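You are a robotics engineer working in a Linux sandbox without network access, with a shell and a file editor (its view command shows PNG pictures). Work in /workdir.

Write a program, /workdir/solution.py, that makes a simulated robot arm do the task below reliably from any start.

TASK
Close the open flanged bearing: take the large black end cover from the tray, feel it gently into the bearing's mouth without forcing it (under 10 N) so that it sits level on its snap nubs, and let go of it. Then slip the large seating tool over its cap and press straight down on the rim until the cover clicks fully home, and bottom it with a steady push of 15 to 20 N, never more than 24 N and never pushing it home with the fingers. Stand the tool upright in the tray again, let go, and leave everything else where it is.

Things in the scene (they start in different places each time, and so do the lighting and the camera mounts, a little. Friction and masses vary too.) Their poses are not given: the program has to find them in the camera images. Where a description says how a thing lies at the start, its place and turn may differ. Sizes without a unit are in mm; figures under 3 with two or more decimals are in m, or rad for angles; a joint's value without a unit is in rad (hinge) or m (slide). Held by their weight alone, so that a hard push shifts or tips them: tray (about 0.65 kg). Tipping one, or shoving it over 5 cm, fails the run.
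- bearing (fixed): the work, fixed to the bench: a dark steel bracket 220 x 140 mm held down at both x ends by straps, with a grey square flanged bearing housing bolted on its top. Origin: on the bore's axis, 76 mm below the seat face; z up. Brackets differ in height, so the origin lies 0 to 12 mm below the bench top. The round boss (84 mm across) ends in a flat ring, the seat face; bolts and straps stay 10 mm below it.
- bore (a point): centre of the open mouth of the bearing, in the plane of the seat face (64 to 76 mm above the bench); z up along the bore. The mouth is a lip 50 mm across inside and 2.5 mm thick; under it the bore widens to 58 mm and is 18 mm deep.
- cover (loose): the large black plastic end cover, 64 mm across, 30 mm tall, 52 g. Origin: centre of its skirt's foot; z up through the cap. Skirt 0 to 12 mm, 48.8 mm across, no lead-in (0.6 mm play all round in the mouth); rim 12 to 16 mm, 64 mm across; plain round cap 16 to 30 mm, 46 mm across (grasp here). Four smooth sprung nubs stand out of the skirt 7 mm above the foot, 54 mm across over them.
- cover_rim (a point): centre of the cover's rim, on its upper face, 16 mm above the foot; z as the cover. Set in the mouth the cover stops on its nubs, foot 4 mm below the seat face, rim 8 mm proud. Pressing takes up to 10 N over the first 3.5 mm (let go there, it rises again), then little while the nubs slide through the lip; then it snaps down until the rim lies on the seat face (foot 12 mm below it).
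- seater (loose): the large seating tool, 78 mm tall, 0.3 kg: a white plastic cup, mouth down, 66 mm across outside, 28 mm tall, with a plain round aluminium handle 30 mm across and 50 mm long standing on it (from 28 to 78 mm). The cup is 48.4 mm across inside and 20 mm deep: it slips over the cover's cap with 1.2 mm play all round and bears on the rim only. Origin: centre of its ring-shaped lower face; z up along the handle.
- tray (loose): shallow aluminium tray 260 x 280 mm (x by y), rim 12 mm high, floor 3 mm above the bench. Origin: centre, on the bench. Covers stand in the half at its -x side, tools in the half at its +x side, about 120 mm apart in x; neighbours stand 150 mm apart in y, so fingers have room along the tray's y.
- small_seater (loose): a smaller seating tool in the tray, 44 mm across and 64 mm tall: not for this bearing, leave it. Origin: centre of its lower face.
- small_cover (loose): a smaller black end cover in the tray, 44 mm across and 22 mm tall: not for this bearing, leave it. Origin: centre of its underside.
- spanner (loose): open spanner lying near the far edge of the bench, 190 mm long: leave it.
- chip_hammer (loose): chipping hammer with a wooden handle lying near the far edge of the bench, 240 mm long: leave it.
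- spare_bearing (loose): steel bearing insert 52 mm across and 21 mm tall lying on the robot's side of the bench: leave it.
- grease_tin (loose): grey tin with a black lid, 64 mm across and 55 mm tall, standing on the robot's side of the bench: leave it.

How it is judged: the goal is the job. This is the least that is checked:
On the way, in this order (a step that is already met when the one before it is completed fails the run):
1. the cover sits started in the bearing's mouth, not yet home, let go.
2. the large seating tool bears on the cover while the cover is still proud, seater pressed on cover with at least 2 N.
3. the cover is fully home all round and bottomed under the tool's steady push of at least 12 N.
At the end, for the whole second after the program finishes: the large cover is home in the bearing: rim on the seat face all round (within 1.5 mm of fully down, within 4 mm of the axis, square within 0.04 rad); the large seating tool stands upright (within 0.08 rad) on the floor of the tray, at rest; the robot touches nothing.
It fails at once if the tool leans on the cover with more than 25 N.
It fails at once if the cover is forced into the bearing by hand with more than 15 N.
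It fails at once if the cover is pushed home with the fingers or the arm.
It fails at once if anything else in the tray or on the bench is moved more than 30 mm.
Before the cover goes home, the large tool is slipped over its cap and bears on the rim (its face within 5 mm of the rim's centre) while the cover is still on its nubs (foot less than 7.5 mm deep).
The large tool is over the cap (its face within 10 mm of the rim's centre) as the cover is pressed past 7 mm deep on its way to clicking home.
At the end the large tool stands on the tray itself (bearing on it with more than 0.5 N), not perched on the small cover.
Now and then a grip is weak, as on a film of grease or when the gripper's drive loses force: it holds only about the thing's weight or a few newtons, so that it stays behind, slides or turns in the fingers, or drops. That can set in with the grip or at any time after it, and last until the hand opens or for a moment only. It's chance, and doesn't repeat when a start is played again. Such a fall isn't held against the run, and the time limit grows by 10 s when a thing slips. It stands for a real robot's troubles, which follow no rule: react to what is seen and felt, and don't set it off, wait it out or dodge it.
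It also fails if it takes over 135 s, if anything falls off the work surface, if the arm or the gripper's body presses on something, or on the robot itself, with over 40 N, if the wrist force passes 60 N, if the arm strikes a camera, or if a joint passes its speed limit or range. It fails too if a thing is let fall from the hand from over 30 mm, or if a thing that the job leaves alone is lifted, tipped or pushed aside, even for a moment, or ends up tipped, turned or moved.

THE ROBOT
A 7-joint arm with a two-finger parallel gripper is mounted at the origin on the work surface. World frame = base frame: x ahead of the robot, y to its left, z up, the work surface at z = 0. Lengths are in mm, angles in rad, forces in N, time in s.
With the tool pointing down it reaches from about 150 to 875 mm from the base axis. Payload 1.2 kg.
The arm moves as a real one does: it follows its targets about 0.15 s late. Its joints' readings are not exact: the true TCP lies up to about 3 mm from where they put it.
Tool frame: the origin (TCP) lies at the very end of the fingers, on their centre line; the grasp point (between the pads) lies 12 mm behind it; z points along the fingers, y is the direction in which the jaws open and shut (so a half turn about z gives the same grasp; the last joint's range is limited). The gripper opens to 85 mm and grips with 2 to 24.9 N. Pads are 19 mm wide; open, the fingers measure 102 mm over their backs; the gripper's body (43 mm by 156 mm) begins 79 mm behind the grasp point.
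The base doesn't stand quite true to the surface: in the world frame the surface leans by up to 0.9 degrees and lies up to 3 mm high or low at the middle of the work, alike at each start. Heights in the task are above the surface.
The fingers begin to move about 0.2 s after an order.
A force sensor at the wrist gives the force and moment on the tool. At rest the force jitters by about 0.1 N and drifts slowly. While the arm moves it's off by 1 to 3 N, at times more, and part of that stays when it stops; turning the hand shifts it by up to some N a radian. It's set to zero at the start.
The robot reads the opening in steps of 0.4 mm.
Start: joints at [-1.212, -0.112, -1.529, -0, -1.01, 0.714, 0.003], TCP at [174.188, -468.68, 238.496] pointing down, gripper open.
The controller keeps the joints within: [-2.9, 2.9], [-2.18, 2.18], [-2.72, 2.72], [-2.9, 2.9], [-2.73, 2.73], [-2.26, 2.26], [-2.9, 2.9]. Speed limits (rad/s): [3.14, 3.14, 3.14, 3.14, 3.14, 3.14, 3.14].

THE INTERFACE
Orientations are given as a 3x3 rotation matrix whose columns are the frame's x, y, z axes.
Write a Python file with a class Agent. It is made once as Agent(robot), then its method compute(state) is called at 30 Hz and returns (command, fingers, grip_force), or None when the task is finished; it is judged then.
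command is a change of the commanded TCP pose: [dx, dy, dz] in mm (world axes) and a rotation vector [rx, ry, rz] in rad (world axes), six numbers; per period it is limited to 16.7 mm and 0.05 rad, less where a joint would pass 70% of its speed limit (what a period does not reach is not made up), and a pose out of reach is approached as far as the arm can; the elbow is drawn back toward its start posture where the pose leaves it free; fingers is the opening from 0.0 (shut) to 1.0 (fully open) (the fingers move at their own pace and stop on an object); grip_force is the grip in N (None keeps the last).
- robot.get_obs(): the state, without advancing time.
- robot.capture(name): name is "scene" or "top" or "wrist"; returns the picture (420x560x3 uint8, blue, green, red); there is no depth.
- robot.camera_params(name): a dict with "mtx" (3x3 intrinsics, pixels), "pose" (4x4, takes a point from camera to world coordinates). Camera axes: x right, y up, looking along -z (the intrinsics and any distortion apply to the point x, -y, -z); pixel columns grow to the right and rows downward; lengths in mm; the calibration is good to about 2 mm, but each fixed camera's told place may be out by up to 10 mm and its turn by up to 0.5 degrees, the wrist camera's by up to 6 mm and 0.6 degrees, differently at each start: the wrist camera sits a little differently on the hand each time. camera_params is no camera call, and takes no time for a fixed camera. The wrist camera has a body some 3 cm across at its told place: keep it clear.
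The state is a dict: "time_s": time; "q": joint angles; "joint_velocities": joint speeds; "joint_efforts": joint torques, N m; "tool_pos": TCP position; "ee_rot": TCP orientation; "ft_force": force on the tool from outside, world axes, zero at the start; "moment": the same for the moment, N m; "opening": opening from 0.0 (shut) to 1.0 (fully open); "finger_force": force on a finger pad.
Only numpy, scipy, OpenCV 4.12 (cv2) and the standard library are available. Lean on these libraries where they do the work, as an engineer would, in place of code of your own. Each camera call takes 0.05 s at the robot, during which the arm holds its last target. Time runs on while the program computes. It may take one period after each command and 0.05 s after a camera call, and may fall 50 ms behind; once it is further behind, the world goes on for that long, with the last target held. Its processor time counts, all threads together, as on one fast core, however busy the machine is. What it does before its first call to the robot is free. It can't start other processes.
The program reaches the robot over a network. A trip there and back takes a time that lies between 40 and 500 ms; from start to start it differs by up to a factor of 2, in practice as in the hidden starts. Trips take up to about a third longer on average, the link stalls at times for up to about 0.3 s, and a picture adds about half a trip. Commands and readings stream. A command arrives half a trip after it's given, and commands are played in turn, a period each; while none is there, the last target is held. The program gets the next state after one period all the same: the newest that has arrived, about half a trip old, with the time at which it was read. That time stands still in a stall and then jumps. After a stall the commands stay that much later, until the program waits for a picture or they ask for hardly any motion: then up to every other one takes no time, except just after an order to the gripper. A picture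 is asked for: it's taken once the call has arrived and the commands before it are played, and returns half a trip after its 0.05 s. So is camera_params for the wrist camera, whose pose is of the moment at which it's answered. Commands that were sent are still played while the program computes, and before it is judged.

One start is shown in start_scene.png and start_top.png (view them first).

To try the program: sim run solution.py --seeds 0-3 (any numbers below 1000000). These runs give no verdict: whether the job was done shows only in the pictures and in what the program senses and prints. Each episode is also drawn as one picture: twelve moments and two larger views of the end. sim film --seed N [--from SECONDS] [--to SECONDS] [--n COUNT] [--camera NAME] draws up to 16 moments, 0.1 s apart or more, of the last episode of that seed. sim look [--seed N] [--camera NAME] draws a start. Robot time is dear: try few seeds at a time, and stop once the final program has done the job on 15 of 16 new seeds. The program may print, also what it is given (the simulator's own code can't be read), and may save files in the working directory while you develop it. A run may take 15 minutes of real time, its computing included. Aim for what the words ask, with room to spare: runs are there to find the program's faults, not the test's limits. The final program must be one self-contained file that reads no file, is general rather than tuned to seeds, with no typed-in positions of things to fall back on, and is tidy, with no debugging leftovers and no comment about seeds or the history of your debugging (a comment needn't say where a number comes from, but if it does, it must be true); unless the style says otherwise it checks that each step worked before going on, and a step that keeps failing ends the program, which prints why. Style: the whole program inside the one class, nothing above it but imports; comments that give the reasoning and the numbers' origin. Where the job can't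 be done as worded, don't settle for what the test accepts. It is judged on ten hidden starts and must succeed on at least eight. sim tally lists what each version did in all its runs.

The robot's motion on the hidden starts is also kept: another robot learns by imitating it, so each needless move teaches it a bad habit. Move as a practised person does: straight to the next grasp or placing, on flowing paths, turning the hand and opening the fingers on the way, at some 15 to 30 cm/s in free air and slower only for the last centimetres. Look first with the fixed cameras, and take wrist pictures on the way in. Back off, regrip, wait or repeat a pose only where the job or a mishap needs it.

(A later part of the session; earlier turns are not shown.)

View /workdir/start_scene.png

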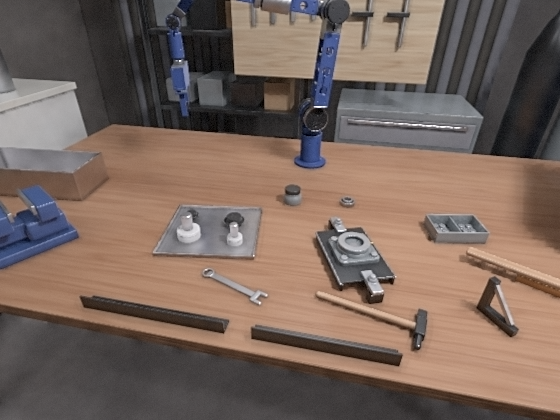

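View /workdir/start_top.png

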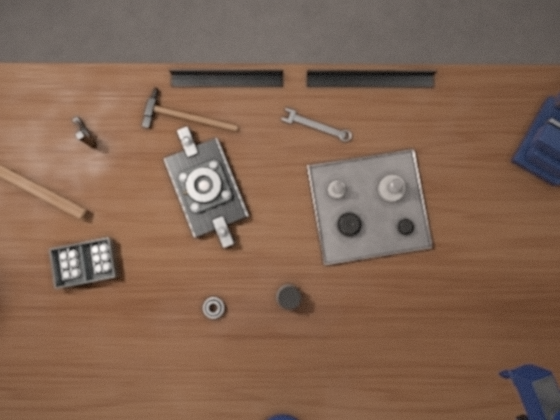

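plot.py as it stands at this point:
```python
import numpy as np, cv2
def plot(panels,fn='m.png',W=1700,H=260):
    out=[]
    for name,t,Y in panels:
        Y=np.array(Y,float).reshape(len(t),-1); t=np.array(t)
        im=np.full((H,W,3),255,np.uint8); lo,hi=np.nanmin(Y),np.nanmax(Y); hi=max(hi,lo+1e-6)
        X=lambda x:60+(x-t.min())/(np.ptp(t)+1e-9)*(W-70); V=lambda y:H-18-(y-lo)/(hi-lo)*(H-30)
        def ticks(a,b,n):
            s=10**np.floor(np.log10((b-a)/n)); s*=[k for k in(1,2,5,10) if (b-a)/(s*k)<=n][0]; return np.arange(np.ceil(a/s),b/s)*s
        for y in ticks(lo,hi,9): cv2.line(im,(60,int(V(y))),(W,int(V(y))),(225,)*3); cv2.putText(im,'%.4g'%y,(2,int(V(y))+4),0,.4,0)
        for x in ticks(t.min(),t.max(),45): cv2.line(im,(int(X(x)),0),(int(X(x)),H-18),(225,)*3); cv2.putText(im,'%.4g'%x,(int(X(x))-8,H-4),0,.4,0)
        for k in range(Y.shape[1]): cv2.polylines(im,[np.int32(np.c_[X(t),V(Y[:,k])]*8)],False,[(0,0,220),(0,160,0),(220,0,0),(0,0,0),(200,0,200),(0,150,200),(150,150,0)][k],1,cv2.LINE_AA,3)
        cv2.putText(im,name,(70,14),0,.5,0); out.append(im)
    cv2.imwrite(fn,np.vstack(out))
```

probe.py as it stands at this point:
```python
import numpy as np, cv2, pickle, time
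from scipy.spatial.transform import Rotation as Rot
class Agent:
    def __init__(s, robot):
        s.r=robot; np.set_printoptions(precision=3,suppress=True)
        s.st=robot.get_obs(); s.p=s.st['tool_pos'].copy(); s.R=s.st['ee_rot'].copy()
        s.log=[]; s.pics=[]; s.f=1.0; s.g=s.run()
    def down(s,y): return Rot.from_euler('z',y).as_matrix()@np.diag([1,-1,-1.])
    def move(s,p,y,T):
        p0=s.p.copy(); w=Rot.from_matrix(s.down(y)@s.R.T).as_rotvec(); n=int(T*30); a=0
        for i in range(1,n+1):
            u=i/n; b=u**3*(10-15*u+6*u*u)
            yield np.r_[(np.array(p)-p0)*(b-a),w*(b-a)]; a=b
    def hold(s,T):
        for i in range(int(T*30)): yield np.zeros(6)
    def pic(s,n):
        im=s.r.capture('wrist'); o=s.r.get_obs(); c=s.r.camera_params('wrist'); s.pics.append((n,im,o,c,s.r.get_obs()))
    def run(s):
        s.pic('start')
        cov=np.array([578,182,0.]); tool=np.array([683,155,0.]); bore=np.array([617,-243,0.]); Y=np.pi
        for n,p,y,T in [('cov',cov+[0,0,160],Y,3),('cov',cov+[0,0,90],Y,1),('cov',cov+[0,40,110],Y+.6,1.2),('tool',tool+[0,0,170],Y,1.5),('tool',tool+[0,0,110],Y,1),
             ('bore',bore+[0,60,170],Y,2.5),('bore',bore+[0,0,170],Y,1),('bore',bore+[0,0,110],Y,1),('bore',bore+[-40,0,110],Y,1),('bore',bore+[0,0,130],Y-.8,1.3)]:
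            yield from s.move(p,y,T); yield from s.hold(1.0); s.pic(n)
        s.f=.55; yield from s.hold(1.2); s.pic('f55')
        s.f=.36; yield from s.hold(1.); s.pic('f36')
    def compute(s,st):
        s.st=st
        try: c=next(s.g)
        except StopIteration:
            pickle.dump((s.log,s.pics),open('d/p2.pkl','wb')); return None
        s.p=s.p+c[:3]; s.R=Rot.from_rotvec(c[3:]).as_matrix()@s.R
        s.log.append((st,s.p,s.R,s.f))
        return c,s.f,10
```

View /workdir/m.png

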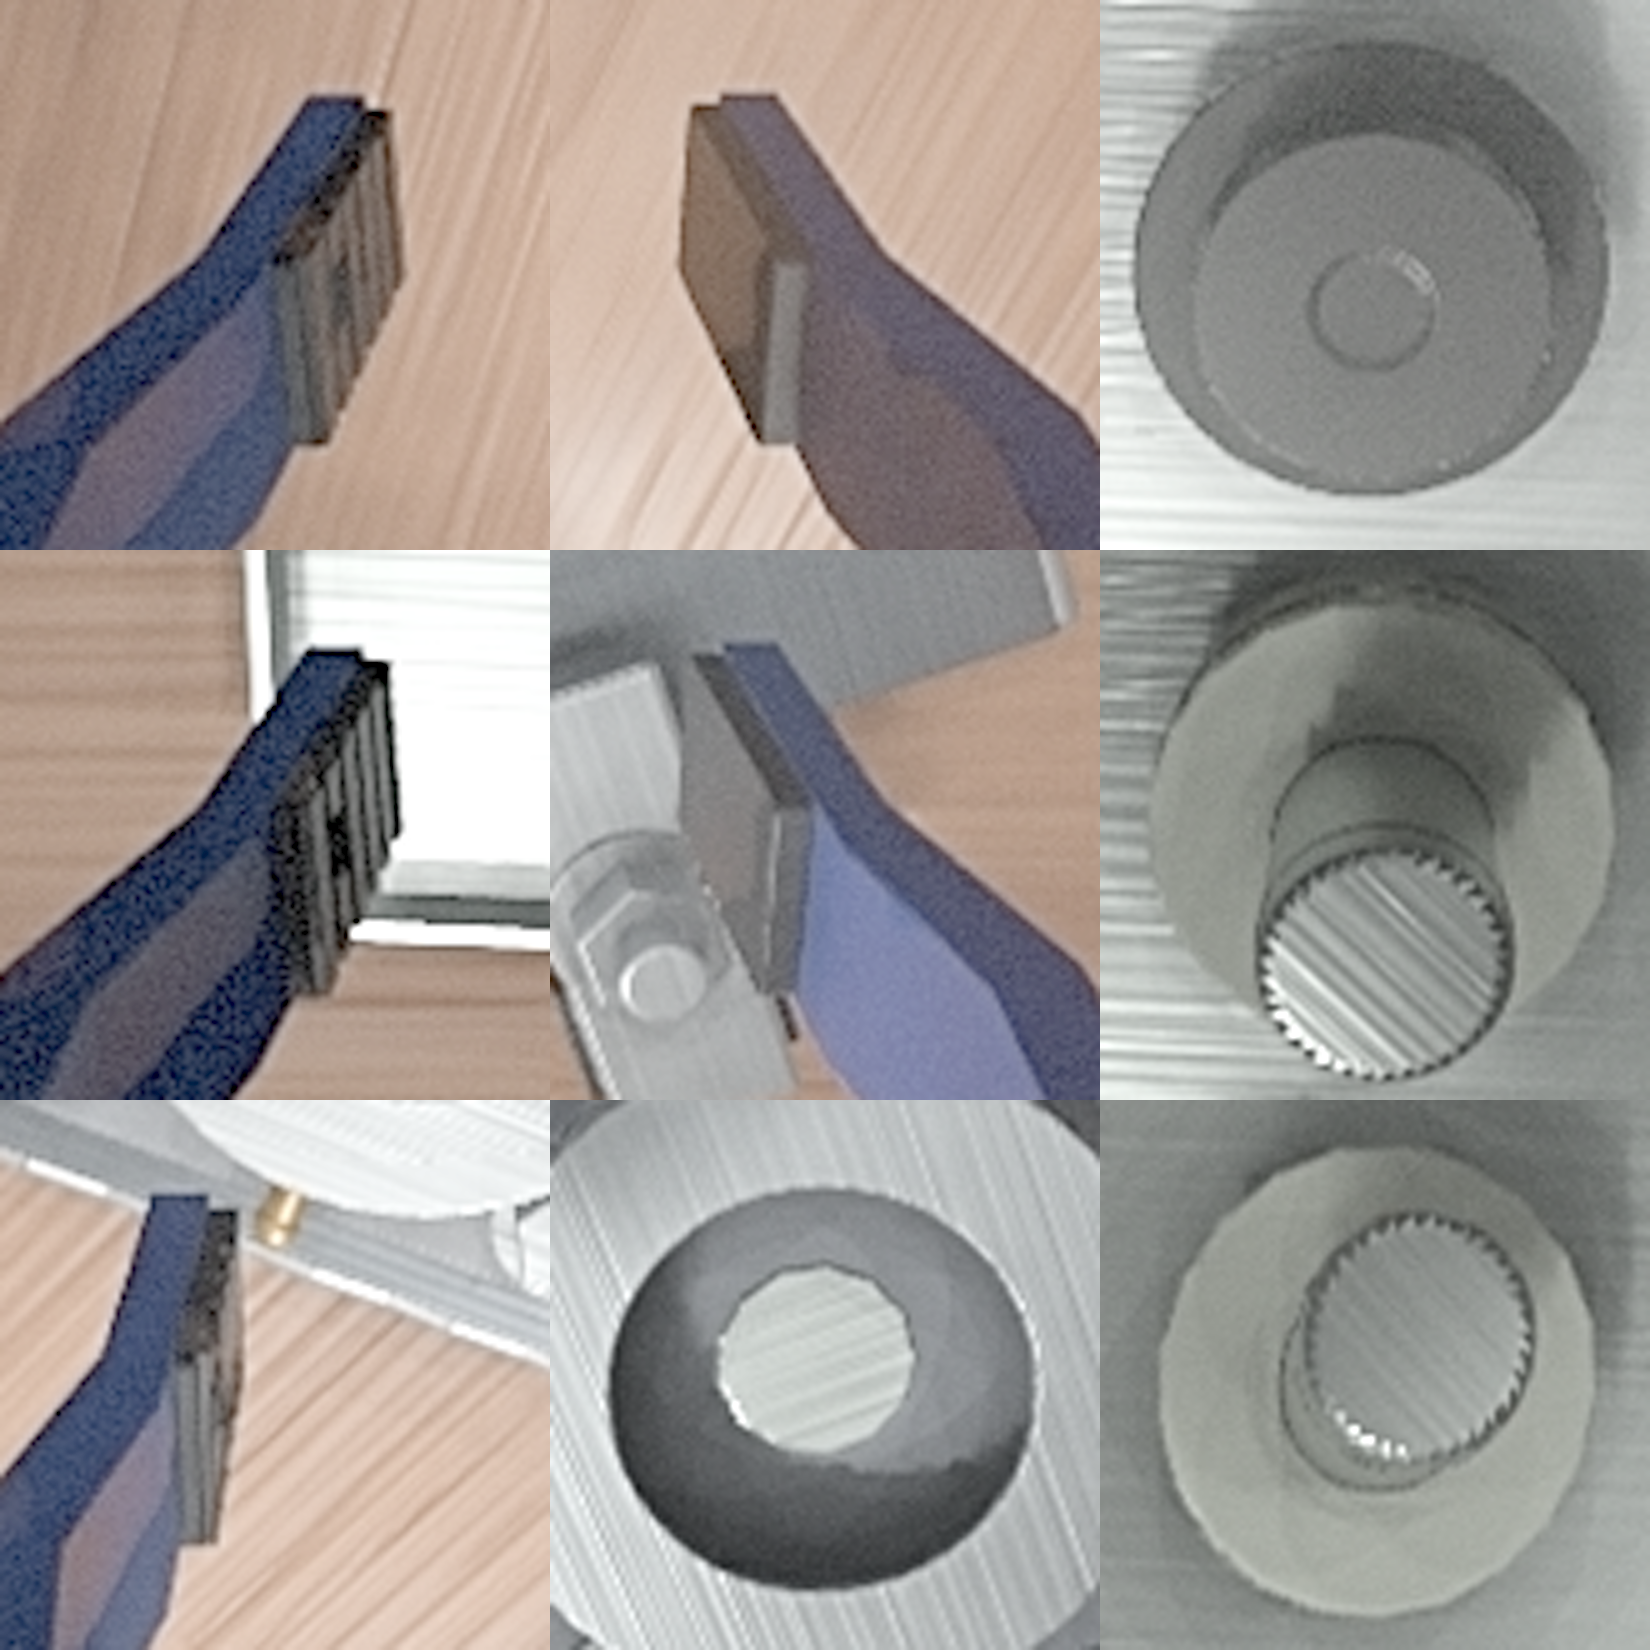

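```bash
cd /workdir; cat > ba.py <<'E'
import pickle,cv2,numpy as np
from scipy.spatial.transform import Rotation as Rot
from scipy.optimize import least_squares
from scipy.ndimage import map_coordinates
np.set_printoptions(precision=3,suppress=True,linewidth=200)
log,P=pickle.load(open('d/p2.pkl','rb'))
K=P[0][3]['mtx']
def hand(o):
    T=np.eye(4);T[:3,:3]=o['ee_rot'];T[:3,3]=o['tool_pos'];return T
M=np.linalg.inv(hand(P[0][4]))@P[0][3]['pose']
def project(K,T,P,k1=0):
    c=(P-T[:3,3])@T[:3,:3]; x=c[...,0]/-c[...,2]; y=c[...,1]/c[...,2]; s=1+k1*(x*x+y*y)
    return np.stack([K[0,2]+K[0,0]*x*s,K[1,2]+K[1,1]*y*s],-1)
def back(T,u,z):
    d=T[:3,:3]@np.array([(u[0]-K[0,2])/K[0,0],-(u[1]-K[1,2])/K[0,0],-1]); return T[:3,3]+d*(z-T[2,3])/d[2]
A=np.linspace(0,2*np.pi,96,endpoint=False); C=np.c_[np.cos(A),np.sin(A),0*A]; Tn=np.c_[-np.sin(A),np.cos(A),0*A]
def edges(g,u,n,w,sign):
    s=np.arange(-w,w+.01,.25); t=np.c_[-n[:,1],n[:,0]]
    pr=sum(map_coordinates(g,(u[:,None]+s[None,:,None]*n[:,None]+k*t[:,None]).transpose(2,0,1)[::-1],order=1) for k in(-1,0,1))/3
    d=np.gradient(pr,axis=1)*4; d=d*sign if sign else abs(d)
    i=d[:,1:-1].argmax(1)+1; r=np.arange(len(u)); a,b,c=d[r,i-1],d[r,i],d[r,i+1]
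    return u+n*(s[i]+.25*np.clip(.5*(a-c)/(a-2*b+c-1e-9),-1,1))[:,None],b
if __name__=='__main__':
  obs=[]
  for k,u0 in zip(range(6,11),[(381,199),(299,200),(304,225),(306,157),(285,204)]):
    g=cv2.GaussianBlur(P[k][1].astype(np.float32).mean(2),(0,0),.7); T=hand(P[k][2])@M
    c=back(T,u0,70)
    for w in(6,3,2):
        E=[]
        for r,sg in((25,1),(42,-1)):
            u=project(K,T,c+r*C); t=project(K,T,c+r*C+.1*Tn)-u; t/=np.linalg.norm(t,axis=1)[:,None]; n=np.c_[-t[:,1],t[:,0]]
            n*=np.sign(((u-u.mean(0))*n).sum(1))[:,None]
            e,b=edges(g,u,n,w,sg); E.append((r,e,n))
        f=lambda c:np.concatenate([((project(K,T,c+r*C)-e)*n).sum(1) for r,e,n in E])
        c=least_squares(f,c,loss='cauchy',f_scale=.3).x
    rr=f(c).reshape(2,-1); print(k,c,np.median(rr,1),np.median(abs(rr),1)); obs.append((hand(P[k][2]),E))
  for free in ([],[0],[1],[0,1],[2,3],[0,1,2,3,4,5]):
    def f(x):
        m=M.copy(); m[:3,3]+=x[3:6]; m[:3,:3]=Rot.from_rotvec(x[6:9]/100).as_matrix()@M[:3,:3]
        y=np.zeros(6); y[free]=x[9:]
        K2=K.copy();K2[0,0]+=y[0];K2[1,1]+=y[0]; Rn=Rot.from_rotvec([y[4]/100,y[5]/100,0]).as_matrix()
        return np.concatenate([((project(K2,H@m,x[:3]+(r+y[2 if r==25 else 3])*C@Rn.T,y[1]/100)-e)*n).sum(1) for H,E in obs for r,e,n in E]+[x[3:6]/40])
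    s=least_squares(f,np.r_[c,np.zeros(6+len(free))],loss='cauchy',f_scale=.3); print(free,s.x,s.cost,np.median(abs(s.fun)))
E
python3 ba.py
```

```text
6 [ 625.333 -253.239   67.088] [-0.117  0.093] [0.129 0.178]
7 [ 624.476 -253.42    66.579] [-0.129  0.06 ] [0.148 0.124]
8 [ 624.338 -253.425   66.606] [-0.159  0.116] [0.165 0.135]
9 [ 624.628 -253.095   66.733] [-0.289  0.17 ] [0.291 0.194]
10 [ 628.732 -252.527   66.294] [-0.217  0.121] [0.232 0.166]
[] [ 627.492 -258.169   58.637   -3.174   -5.238    8.291    0.095    0.082    0.991] 22.93685277602123 0.1891616427996679
[0] [ 627.491 -258.172   59.503   -2.981   -5.37     8.038    0.045    0.074    1.018   -1.05 ] 22.873087422832395 0.1952065165623294
[1] [ 627.49  -258.191   61.535   -3.281   -5.089    5.164    0.174    0.084    0.988    1.305] 22.572208652591844 0.18385254743886842
[0, 1] [ 627.49  -258.196   62.312   -3.089   -5.227    5.019    0.121    0.078    1.016   -1.086    1.317] 22.498673452614213 0.18866987904745974
[2, 3] [ 627.451 -258.176   63.979   -3.04    -5.236    3.341    0.127    0.081    1.017    0.067   -0.174] 17.432457811030073 0.15887623353915079
[0, 1, 2, 3, 4, 5] [ 627.479 -258.174   65.266   -2.825   -5.256    2.955    0.132    0.098    1.032   -2.079    1.715    0.06    -0.203   -0.525    0.799] 15.879446028928198 0.15315684791214004
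```

```bash
cd /workdir; python3 - <<'E'
s=open('probe.py').read()
a=s.index("    def run(s):"); b=s.index("    def compute")
s=s[:a]+'''    def run(s):
        s.p=np.array([174.188,-468.68,238.496]); s.R=s.down(np.arctan2(s.R[1,0],s.R[0,0])+.003)
        B=np.array([627.5,-258.2,0.]); Y=np.pi
        d=s.down
        yield from s.move(B+[0,0,130],Y,2.5); yield from s.hold(.6); s.pic('bore')
        for rv,off in (([.4,0,0],[0,-25,0]),([-.4,0,0],[0,25,0]),([0,.35,0],[20,0,0])):
            s.down=lambda y:Rot.from_rotvec(rv).as_matrix()@d(y)
            yield from s.move(B+[0,0,130]+off,Y,1.3); yield from s.hold(.7); s.pic('bore')
        s.down=d; s.f=0
        yield from s.move(B+[0,33,72],Y,1.5); yield from s.hold(1); s.pic('shut')
        for k in range(3):
            yield np.array([.3,0,0,0,0,0]); yield from s.hold(.6)
        for k in range(2):
            yield np.array([0,-.3,0,0,0,0]); yield from s.hold(.8)
        f0=s.st['ft_force'][2]
        while s.st['ft_force'][2]-f0<1.5: yield np.array([0,0,-.1,0,0,0])
        yield from s.hold(2)
        for k in range(6):
            if s.st['ft_force'][2]-f0>20: break
            for i in range(5): yield np.array([0,0,-.1,0,0,0])
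            yield from s.hold(1.2)
        yield from s.move(s.p+[0,0,10],Y,1.5); yield from s.hold(.6)
'''+s[b:].replace('p2','p3')
open('probe.py','w').write(s)
E
sim run probe.py --seeds 1; python3 -c "
import pickle,cv2,numpy as np
from plot import plot
log,P=pickle.load(open('d/p3.pkl','rb'))
log=[l for l in log if l[0]['time_s']>P[-1][2]['time_s']]
t=[l[0]['time_s'] for l in log]
g=lambda k:np.array([l[0][k] for l in log])
c=np.array([l[1] for l in log])
plot([('xy',t,np.c_[g('tool_pos')[:,:2]-c[0,:2],c[:,:2]-c[0,:2]]),('z',t,np.c_[g('tool_pos')[:,2],c[:,2]]),('F',t,g('ft_force')),('M',t,g('moment'))],H=330)
"
```

View /workdir/m.png

```text
seed 1: ran (36.42 s)
  peaks (forces smoothed over 0.04 s; joint_speed as a share of its limit): {'wrist_N': 12.29, 'joint_speed': 0.35}
seed 1 drawn, picture: /workdir/pics/film_3_1.png
1 run
```

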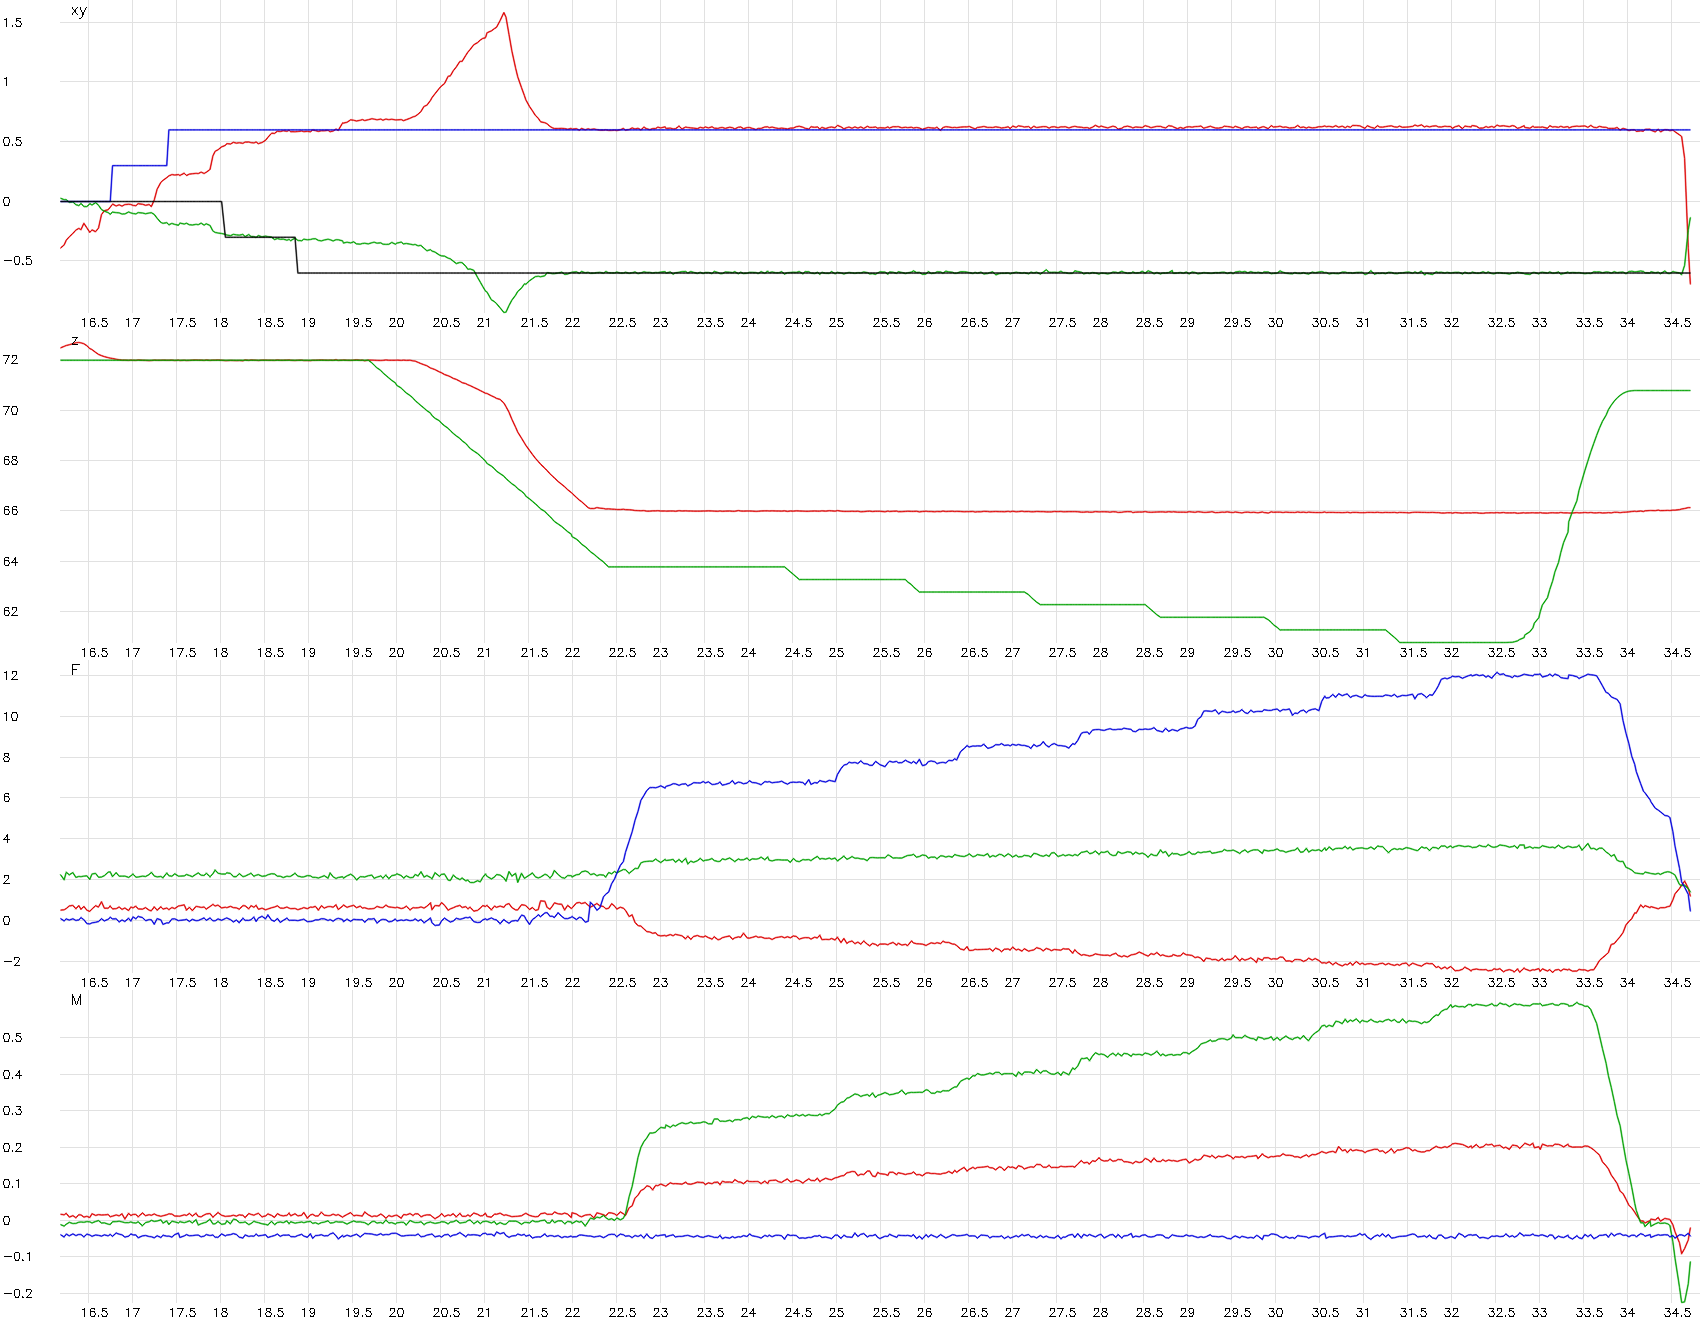

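```bash
cd /workdir; cat > ba2.py <<'E'
from ba import *
P3=pickle.load(open('d/p3.pkl','rb'))[1]
obs=[]
for p in P[6:11]+P3[:4]:
    g=cv2.GaussianBlur(p[1].astype(np.float32).mean(2),(0,0),.7); m=M.copy(); m[:3,3]+=[-3,-5.2,0]; T=hand(p[2])@m
    c=np.array([627.5,-258.2,66.5])
    for w in(6,3,2):
        E=[]
        for r,sg in((25.05,1),(41.85,-1)):
            u=project(K,T,c+r*C); t=project(K,T,c+r*C+.1*Tn)-u; t/=np.linalg.norm(t,axis=1)[:,None]; n=np.c_[-t[:,1],t[:,0]]
            n*=np.sign(((u-u.mean(0))*n).sum(1))[:,None]
            e,b=edges(g,u,n,w,sg); E.append((r,e,n))
        f=lambda c:np.concatenate([((project(K,T,c+r*C)-e)*n).sum(1) for r,e,n in E])
        c=least_squares(f,c,loss='cauchy',f_scale=.3).x
    rr=f(c).reshape(2,-1); print(c,np.median(rr,1),np.median(abs(rr),1)); obs.append((hand(p[2]),E))
for free in ([0,1,2,3,4,5],[2,3,4,5],[4,5]):
    def f(x):
        global m
        m=M.copy(); m[:3,3]+=x[3:6]; m[:3,:3]=Rot.from_rotvec(x[6:9]/100).as_matrix()@M[:3,:3]
        y=np.zeros(6); y[free]=x[9:]
        K2=K.copy();K2[0,0]+=y[0];K2[1,1]+=y[0]; Rn=Rot.from_rotvec([y[4]/100,y[5]/100,0]).as_matrix()
        return np.concatenate([((project(K2,H@m,x[:3]+(r+y[2 if r<30 else 3])*C@Rn.T,y[1]/100)-e)*n).sum(1) for H,E in obs for r,e,n in E]+[x[3:6]/40])
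    s=least_squares(f,np.r_[c,np.zeros(6+len(free))],loss='cauchy',f_scale=.3); print(free,s.x,s.cost,np.median(abs(s.fun)))
f(s.x); print(m); np.save('d/mount1.npy',m)
I=[P[0][1],P[11][1],P3[4][1]]
cv2.imwrite('m.png',np.vstack([np.uint8(255*(cv2.resize(i[250:],None,fx=3,fy=3,interpolation=cv2.INTER_CUBIC)/255)**.5) for i in I]))
E
python3 ba2.py; for s in 0 2 3 4 7 13; do f=$(sim look --seed $s --camera wrist | awk '{print $2}'); cp $f top/w$s.png; done; python3 -c "
import cv2,numpy as np
I=[cv2.imread(f'top/w{i}.png') for i in (0,2,3,4,7,13)]
cv2.imwrite('m0.png',np.vstack([np.hstack(I[:3]),np.hstack(I[3:])]))"
```

View /workdir/m.png

View /workdir/m0.png

```text
[ 628.491 -258.309   67.571] [0.004 0.016] [0.119 0.15 ]
[ 627.651 -258.596   67.15 ] [ 0.01  -0.017] [0.123 0.125]
[ 627.54  -258.56    67.079] [-0.024 -0.   ] [0.129 0.125]
[ 627.731 -258.245   67.261] [-0.103  0.099] [0.132 0.157]
[ 627.216 -258.419   66.82 ] [-0.069  0.043] [0.132 0.129]
[ 627.934 -257.376   66.951] [ 0.022 -0.007] [0.125 0.131]
[ 626.97  -259.367   65.737] [-0.075  0.042] [0.108 0.159]
[ 628.566 -255.787   67.706] [ 0.137 -0.11 ] [0.199 0.188]
[ 627.758 -258.634   66.248] [ 0.041 -0.029] [0.113 0.167]
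[0, 1, 2, 3, 4, 5] [ 627.358 -258.209   64.147   -2.67    -5.235    4.53     0.206    0.103    1.048   -1.816    1.355   -0.061   -0.146   -1.071    0.072] 77.09236365897995 0.2248986618350312
[2, 3, 4, 5] [ 627.343 -258.173   64.086   -2.861   -5.156    3.869    0.227    0.102    1.018   -0.079   -0.164   -1.293   -0.107] 77.48899746549438 0.22922515478653102
[4, 5] [ 627.379 -258.187   64.232   -3.031   -5.33     3.109    0.138    0.078    1.036   -1.151   -0.481] 78.87620465074063 0.21878599447674593
[[   0.011   -0.958   -0.288  -80.654]
 [  -1.      -0.011   -0.001   -1.053]
 [  -0.002    0.288   -0.958 -148.637]
 [   0.       0.       0.       1.   ]]
```

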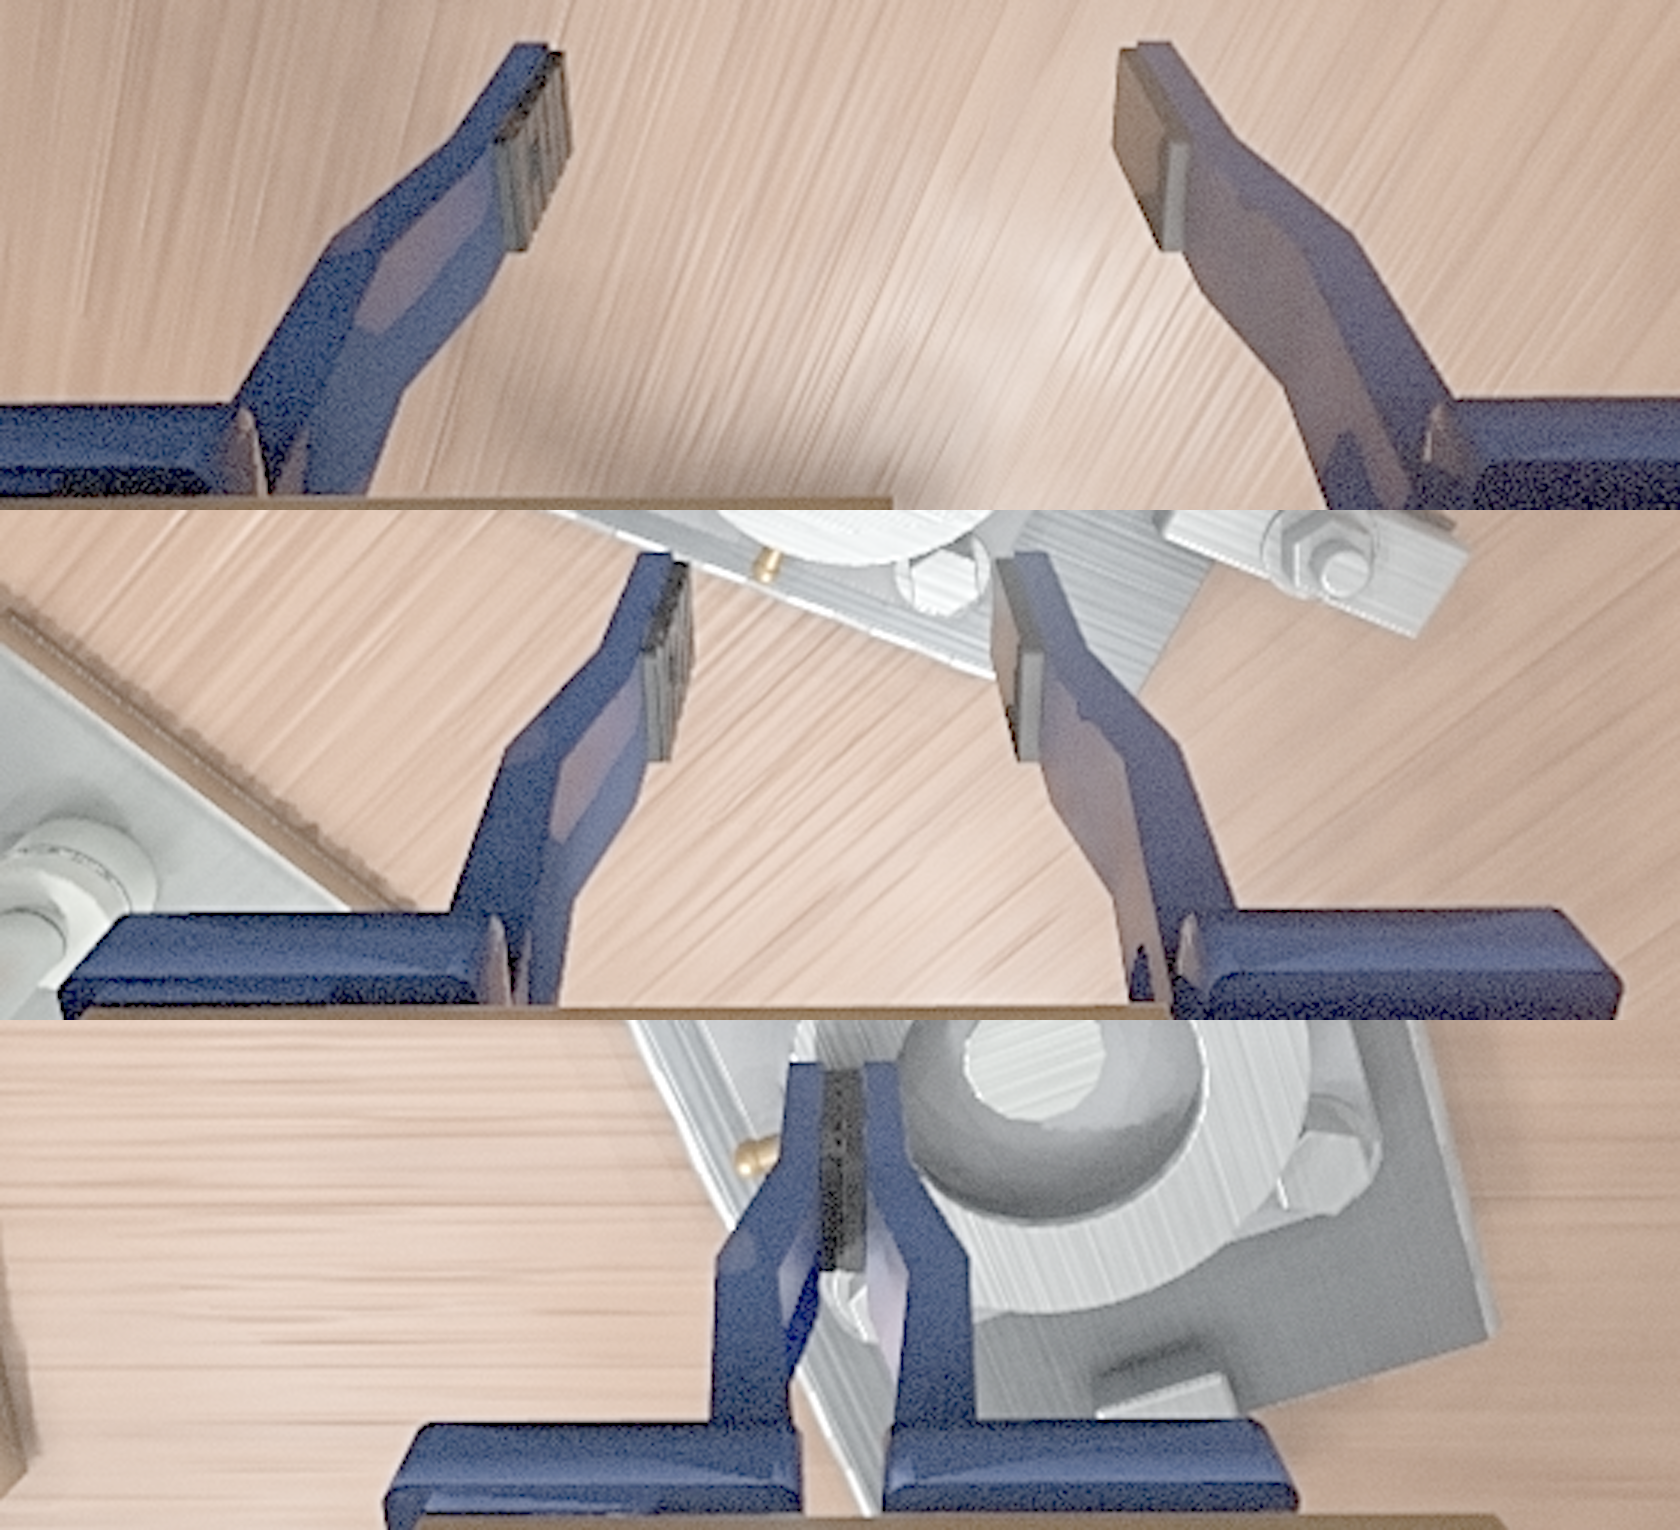

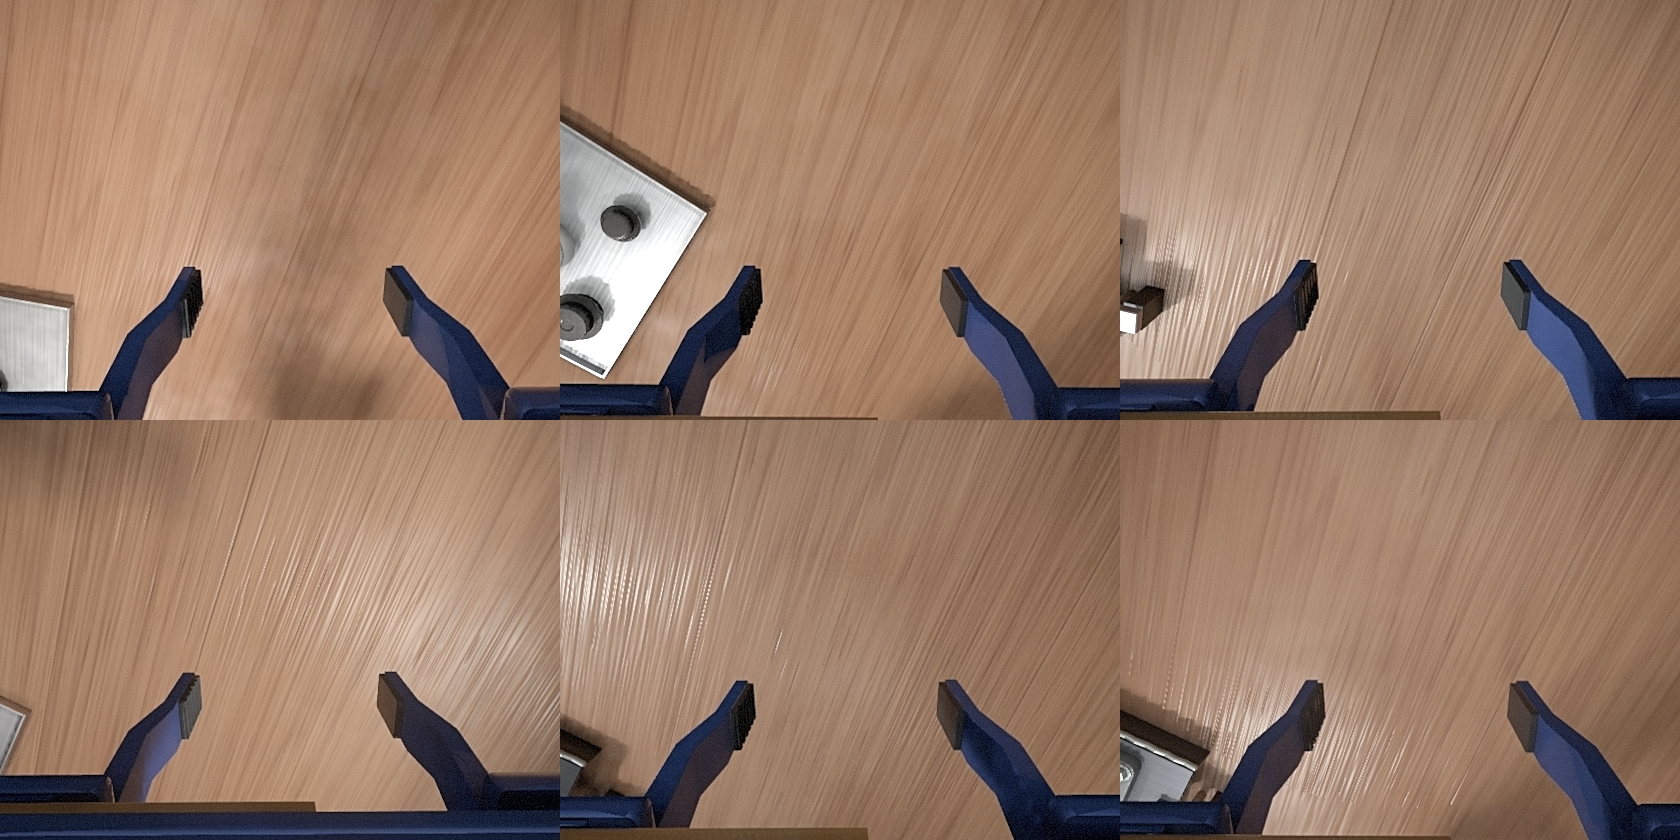

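```bash
cd /workdir; cat > fing.py <<'E'
from ba import *
m=np.load('d/mount1.npy'); m[2,3]=-151.0
# right finger, 3x zoom px at openings 85.06 and 46.93
V={'P1':((1121,49),(996,49)),'P2':((1113,147),(992,147)),'P3':((1163,250),(1020,250)),'E':((1207,293),(1052,293)),'F':((1283,386),(1113,383)),'G':((1322,494),(1128,494)),
'A0':((1139,42),(1014,43)),'A':((1170,42),(1044,43)),'B':((1233,136),(1087,138)),'C':((1352,233),(1179,234)),'D':((1455,400),(1238,399)),'H':((1620,399),(1403,399))}
X={}
for k,(a,b) in V.items():
    u=(np.array([a,b])+.5)/3-.5+[0,250]
    f=lambda p:np.r_[project(K,m,p*[1,-1,1]-[0,42.53,0])-u[0],project(K,m,p*[1,-1,1]-[0,23.46,0])-u[1]]
    X[k]=least_squares(f,[0,5,-20.]).x; print(k,X[k],f(X[k]))
names=list(X); X0=np.array([X[k] for k in names])
seg=[('P1','P2'),('P2','P3'),('E','F'),('F','G'),('A','A0'),('B','A'),('C','B'),('D','C'),('H','D')]
seg=np.array([[names.index(a),names.index(b)] for a,b in seg])
def pts(X,op):
    t=np.linspace(.2,.8,7)[None,:,None]; a,b=X[seg[:,0]][:,None],X[seg[:,1]][:,None]
    p=(a+(b-a)*t).reshape(-1,3)+[0,op/2,0]; d=np.repeat((b-a)[:,0],7,0); d/=np.linalg.norm(d,axis=1)[:,None]
    return np.r_[p,p*[1,-1,1]],np.r_[d,-d*[1,-1,1]]
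def mnt(x):
    T=m.copy(); T[:3,3]+=x[:3]; T[:3,:3]=Rot.from_rotvec(x[3:]/100).as_matrix()@m[:3,:3]; return T
ims=[(P[k][1],P[k][2]['opening']*85,0) for k in (0,3,6,10,11,12)]+[(cv2.imread(f'top/w{s}.png'),85.06,i+1) for i,s in enumerate((0,2,3,4,7,13))]
x=np.r_[X0.ravel(),np.zeros(42)]; n3=X0.size
x[n3+6:]=np.array([[0,5.5,0,0,0,0],[-1,3,0,0,0,0],[1.5,3.5,0,0,0,0],[5,4,0,0,0,0],[1,2.5,0,0,0,0],[1,7,0,0,0,0]]).ravel()
for w in (7,5,3,2,2):
    O=[]
    for im,op,j in ims:
        g=cv2.GaussianBlur(im[...,2].astype(np.float32),(0,0),.7); T=mnt(x[n3+6*j:n3+6*j+6]); p,d=pts(x[:n3].reshape(-1,3),op)
        u=project(K,T,p); t=project(K,T,p+.1*d)-u; t/=np.linalg.norm(t,axis=1)[:,None]; n=np.c_[t[:,1],-t[:,0]]
        e,b=edges(g,u,n,w,1); O.append((op,j,e,n,(b>4)&(u[:,1]<405)&(u[:,0]>5)&(u[:,0]<554)))
    def f(x):
        X=x[:n3].reshape(-1,3)
        return np.concatenate([((project(K,mnt(x[n3+6*j:n3+6*j+6]),pts(X,op)[0])-e)*n).sum(1)*ok for op,j,e,n,ok in O]+[(X-X0).ravel()*.3,x[n3:n3+3]*30,x[n3+3:n3+6]*[1,30,1]])
    s=least_squares(f,x,loss='soft_l1',f_scale=.3); x=s.x
    print(w,s.cost,[round(o[4].mean(),2) for o in O])
print(dict(zip(names,x[:n3].reshape(-1,3).round(2).tolist()))); print(x[n3:].reshape(-1,6)); print(np.sqrt((s.fun[:126*12].reshape(12,-1)**2).mean(1)))
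print(mnt(x[n3:n3+6]))
E
python3 fing.py;  python3 -c "
import pickle,cv2,numpy as np
from plot import plot
log,P=pickle.load(open('d/p2.pkl','rb'))
pan=[]
for a,b in((3,6),(12.8,15.5),(20,23),(23.3,26)):
  L=[l for l in log if a<l[0]['time_s']<b]
  p=np.array([l[0]['tool_pos'] for l in L]); c=np.array([l[1] for l in L])
  pan.append(('s',[l[0]['time_s'] for l in L],np.clip(np.c_[p-p[-1],(c-c[-1])[:,1]],-6,6)))
plot(pan)
"
```

View /workdir/m.png

```text
P1 [-8.389  0.16  -2.414] [-0.002 -0.22   0.002  0.22 ]
P2 [ 8.784  0.108 -1.949] [-0.002 -0.211  0.002  0.211]
P3 [  8.243   0.232 -28.837] [-0.003 -0.246  0.003  0.246]
E [  6.483   2.362 -39.821] [-0.003 -0.265  0.003  0.265]
F [  8.735   6.921 -52.573] [-0.008 -0.787  0.008  0.787]
G [  8.007   4.647 -67.866] [-0.003 -0.323  0.003  0.323]
A0 [-9.314  2.915 -2.143] [-0.001 -0.054  0.001  0.054]
A [-9.828  7.257 -3.326] [-0.001 -0.056  0.001  0.056]
B [ -7.631   8.679 -27.12 ] [ 0.001  0.079 -0.001 -0.079]
C [ -8.696  13.866 -49.514] [-0.001 -0.131  0.001  0.131]
D [ -9.218  11.55  -74.289] [-0.005 -0.532  0.005  0.532]
H [ -9.091  26.071 -74.289] [-0.004 -0.366  0.004  0.366]
7 97.93783370185636 [np.float64(0.98), np.float64(0.98), np.float64(0.93), np.float64(0.98), np.float64(0.98), np.float64(0.98), np.float64(0.98), np.float64(0.98), np.float64(1.0), np.float64(0.95), np.float64(0.96), np.float64(0.98)]
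5 92.51867804920131 [np.float64(0.91), np.float64(0.87), np.float64(0.86), np.float64(0.86), np.float64(0.91), np.float64(0.92), np.float64(0.83), np.float64(0.86), np.float64(0.97), np.float64(0.91), np.float64(0.94), np.float64(0.89)]
3 72.80869484555113 [np.float64(0.98), np.float64(0.97), np.float64(0.91), np.float64(0.98), np.float64(0.98), np.float64(0.98), np.float64(0.95), np.float64(0.97), np.float64(0.98), np.float64(0.94), np.float64(0.98), np.float64(0.96)]
2 67.6245061242413 [np.float64(0.98), np.float64(0.97), np.float64(0.9), np.float64(0.98), np.float64(0.97), np.float64(0.97), np.float64(0.95), np.float64(0.97), np.float64(0.98), np.float64(0.95), np.float64(0.97), np.float64(0.96)]
2 67.77677435136161 [np.float64(0.98), np.float64(0.97), np.float64(0.9), np.float64(0.98), np.float64(0.98), np.float64(0.98), np.float64(0.95), np.float64(0.97), np.float64(0.98), np.float64(0.95), np.float64(0.98), np.float64(0.96)]
{'P1': [-8.35, 0.16, -0.47], 'P2': [8.66, -0.12, -1.72], 'P3': [8.68, -0.02, -28.83], 'E': [8.57, 3.46, -39.62], 'F': [8.83, 6.76, -52.47], 'G': [8.91, 4.97, -67.89], 'A0': [-9.67, 2.82, -1.58], 'A': [-8.95, 8.15, -0.06], 'B': [-9.09, 8.12, -28.63], 'C': [-9.19, 13.74, -49.66], 'D': [-9.05, 11.79, -73.47], 'H': [-10.95, 25.89, -75.49]}
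[[-0.     0.786 -0.     0.074  0.    -0.753]
 [-0.903  8.144  1.214  0.934  0.077 -1.051]
 [-2.502  5.877 -1.243 -0.426  0.333 -1.753]
 [ 3.039  6.232  1.349  0.542 -0.227 -1.392]
 [-0.457  5.438  0.866  0.393  3.587 -0.834]
 [ 3.162  2.889 -0.32  -0.088 -0.873 -0.621]
 [ 1.096  7.71   2.586 -0.442  0.996 -1.355]]
[0.198 0.432 0.242 0.235 0.396 0.259 0.163 0.215 0.206 1.226 0.25  0.168]
[[   0.003   -0.958   -0.288  -80.654]
 [  -1.      -0.004    0.001   -0.266]
 [  -0.002    0.288   -0.958 -151.   ]
 [   0.       0.       0.       1.   ]]
```

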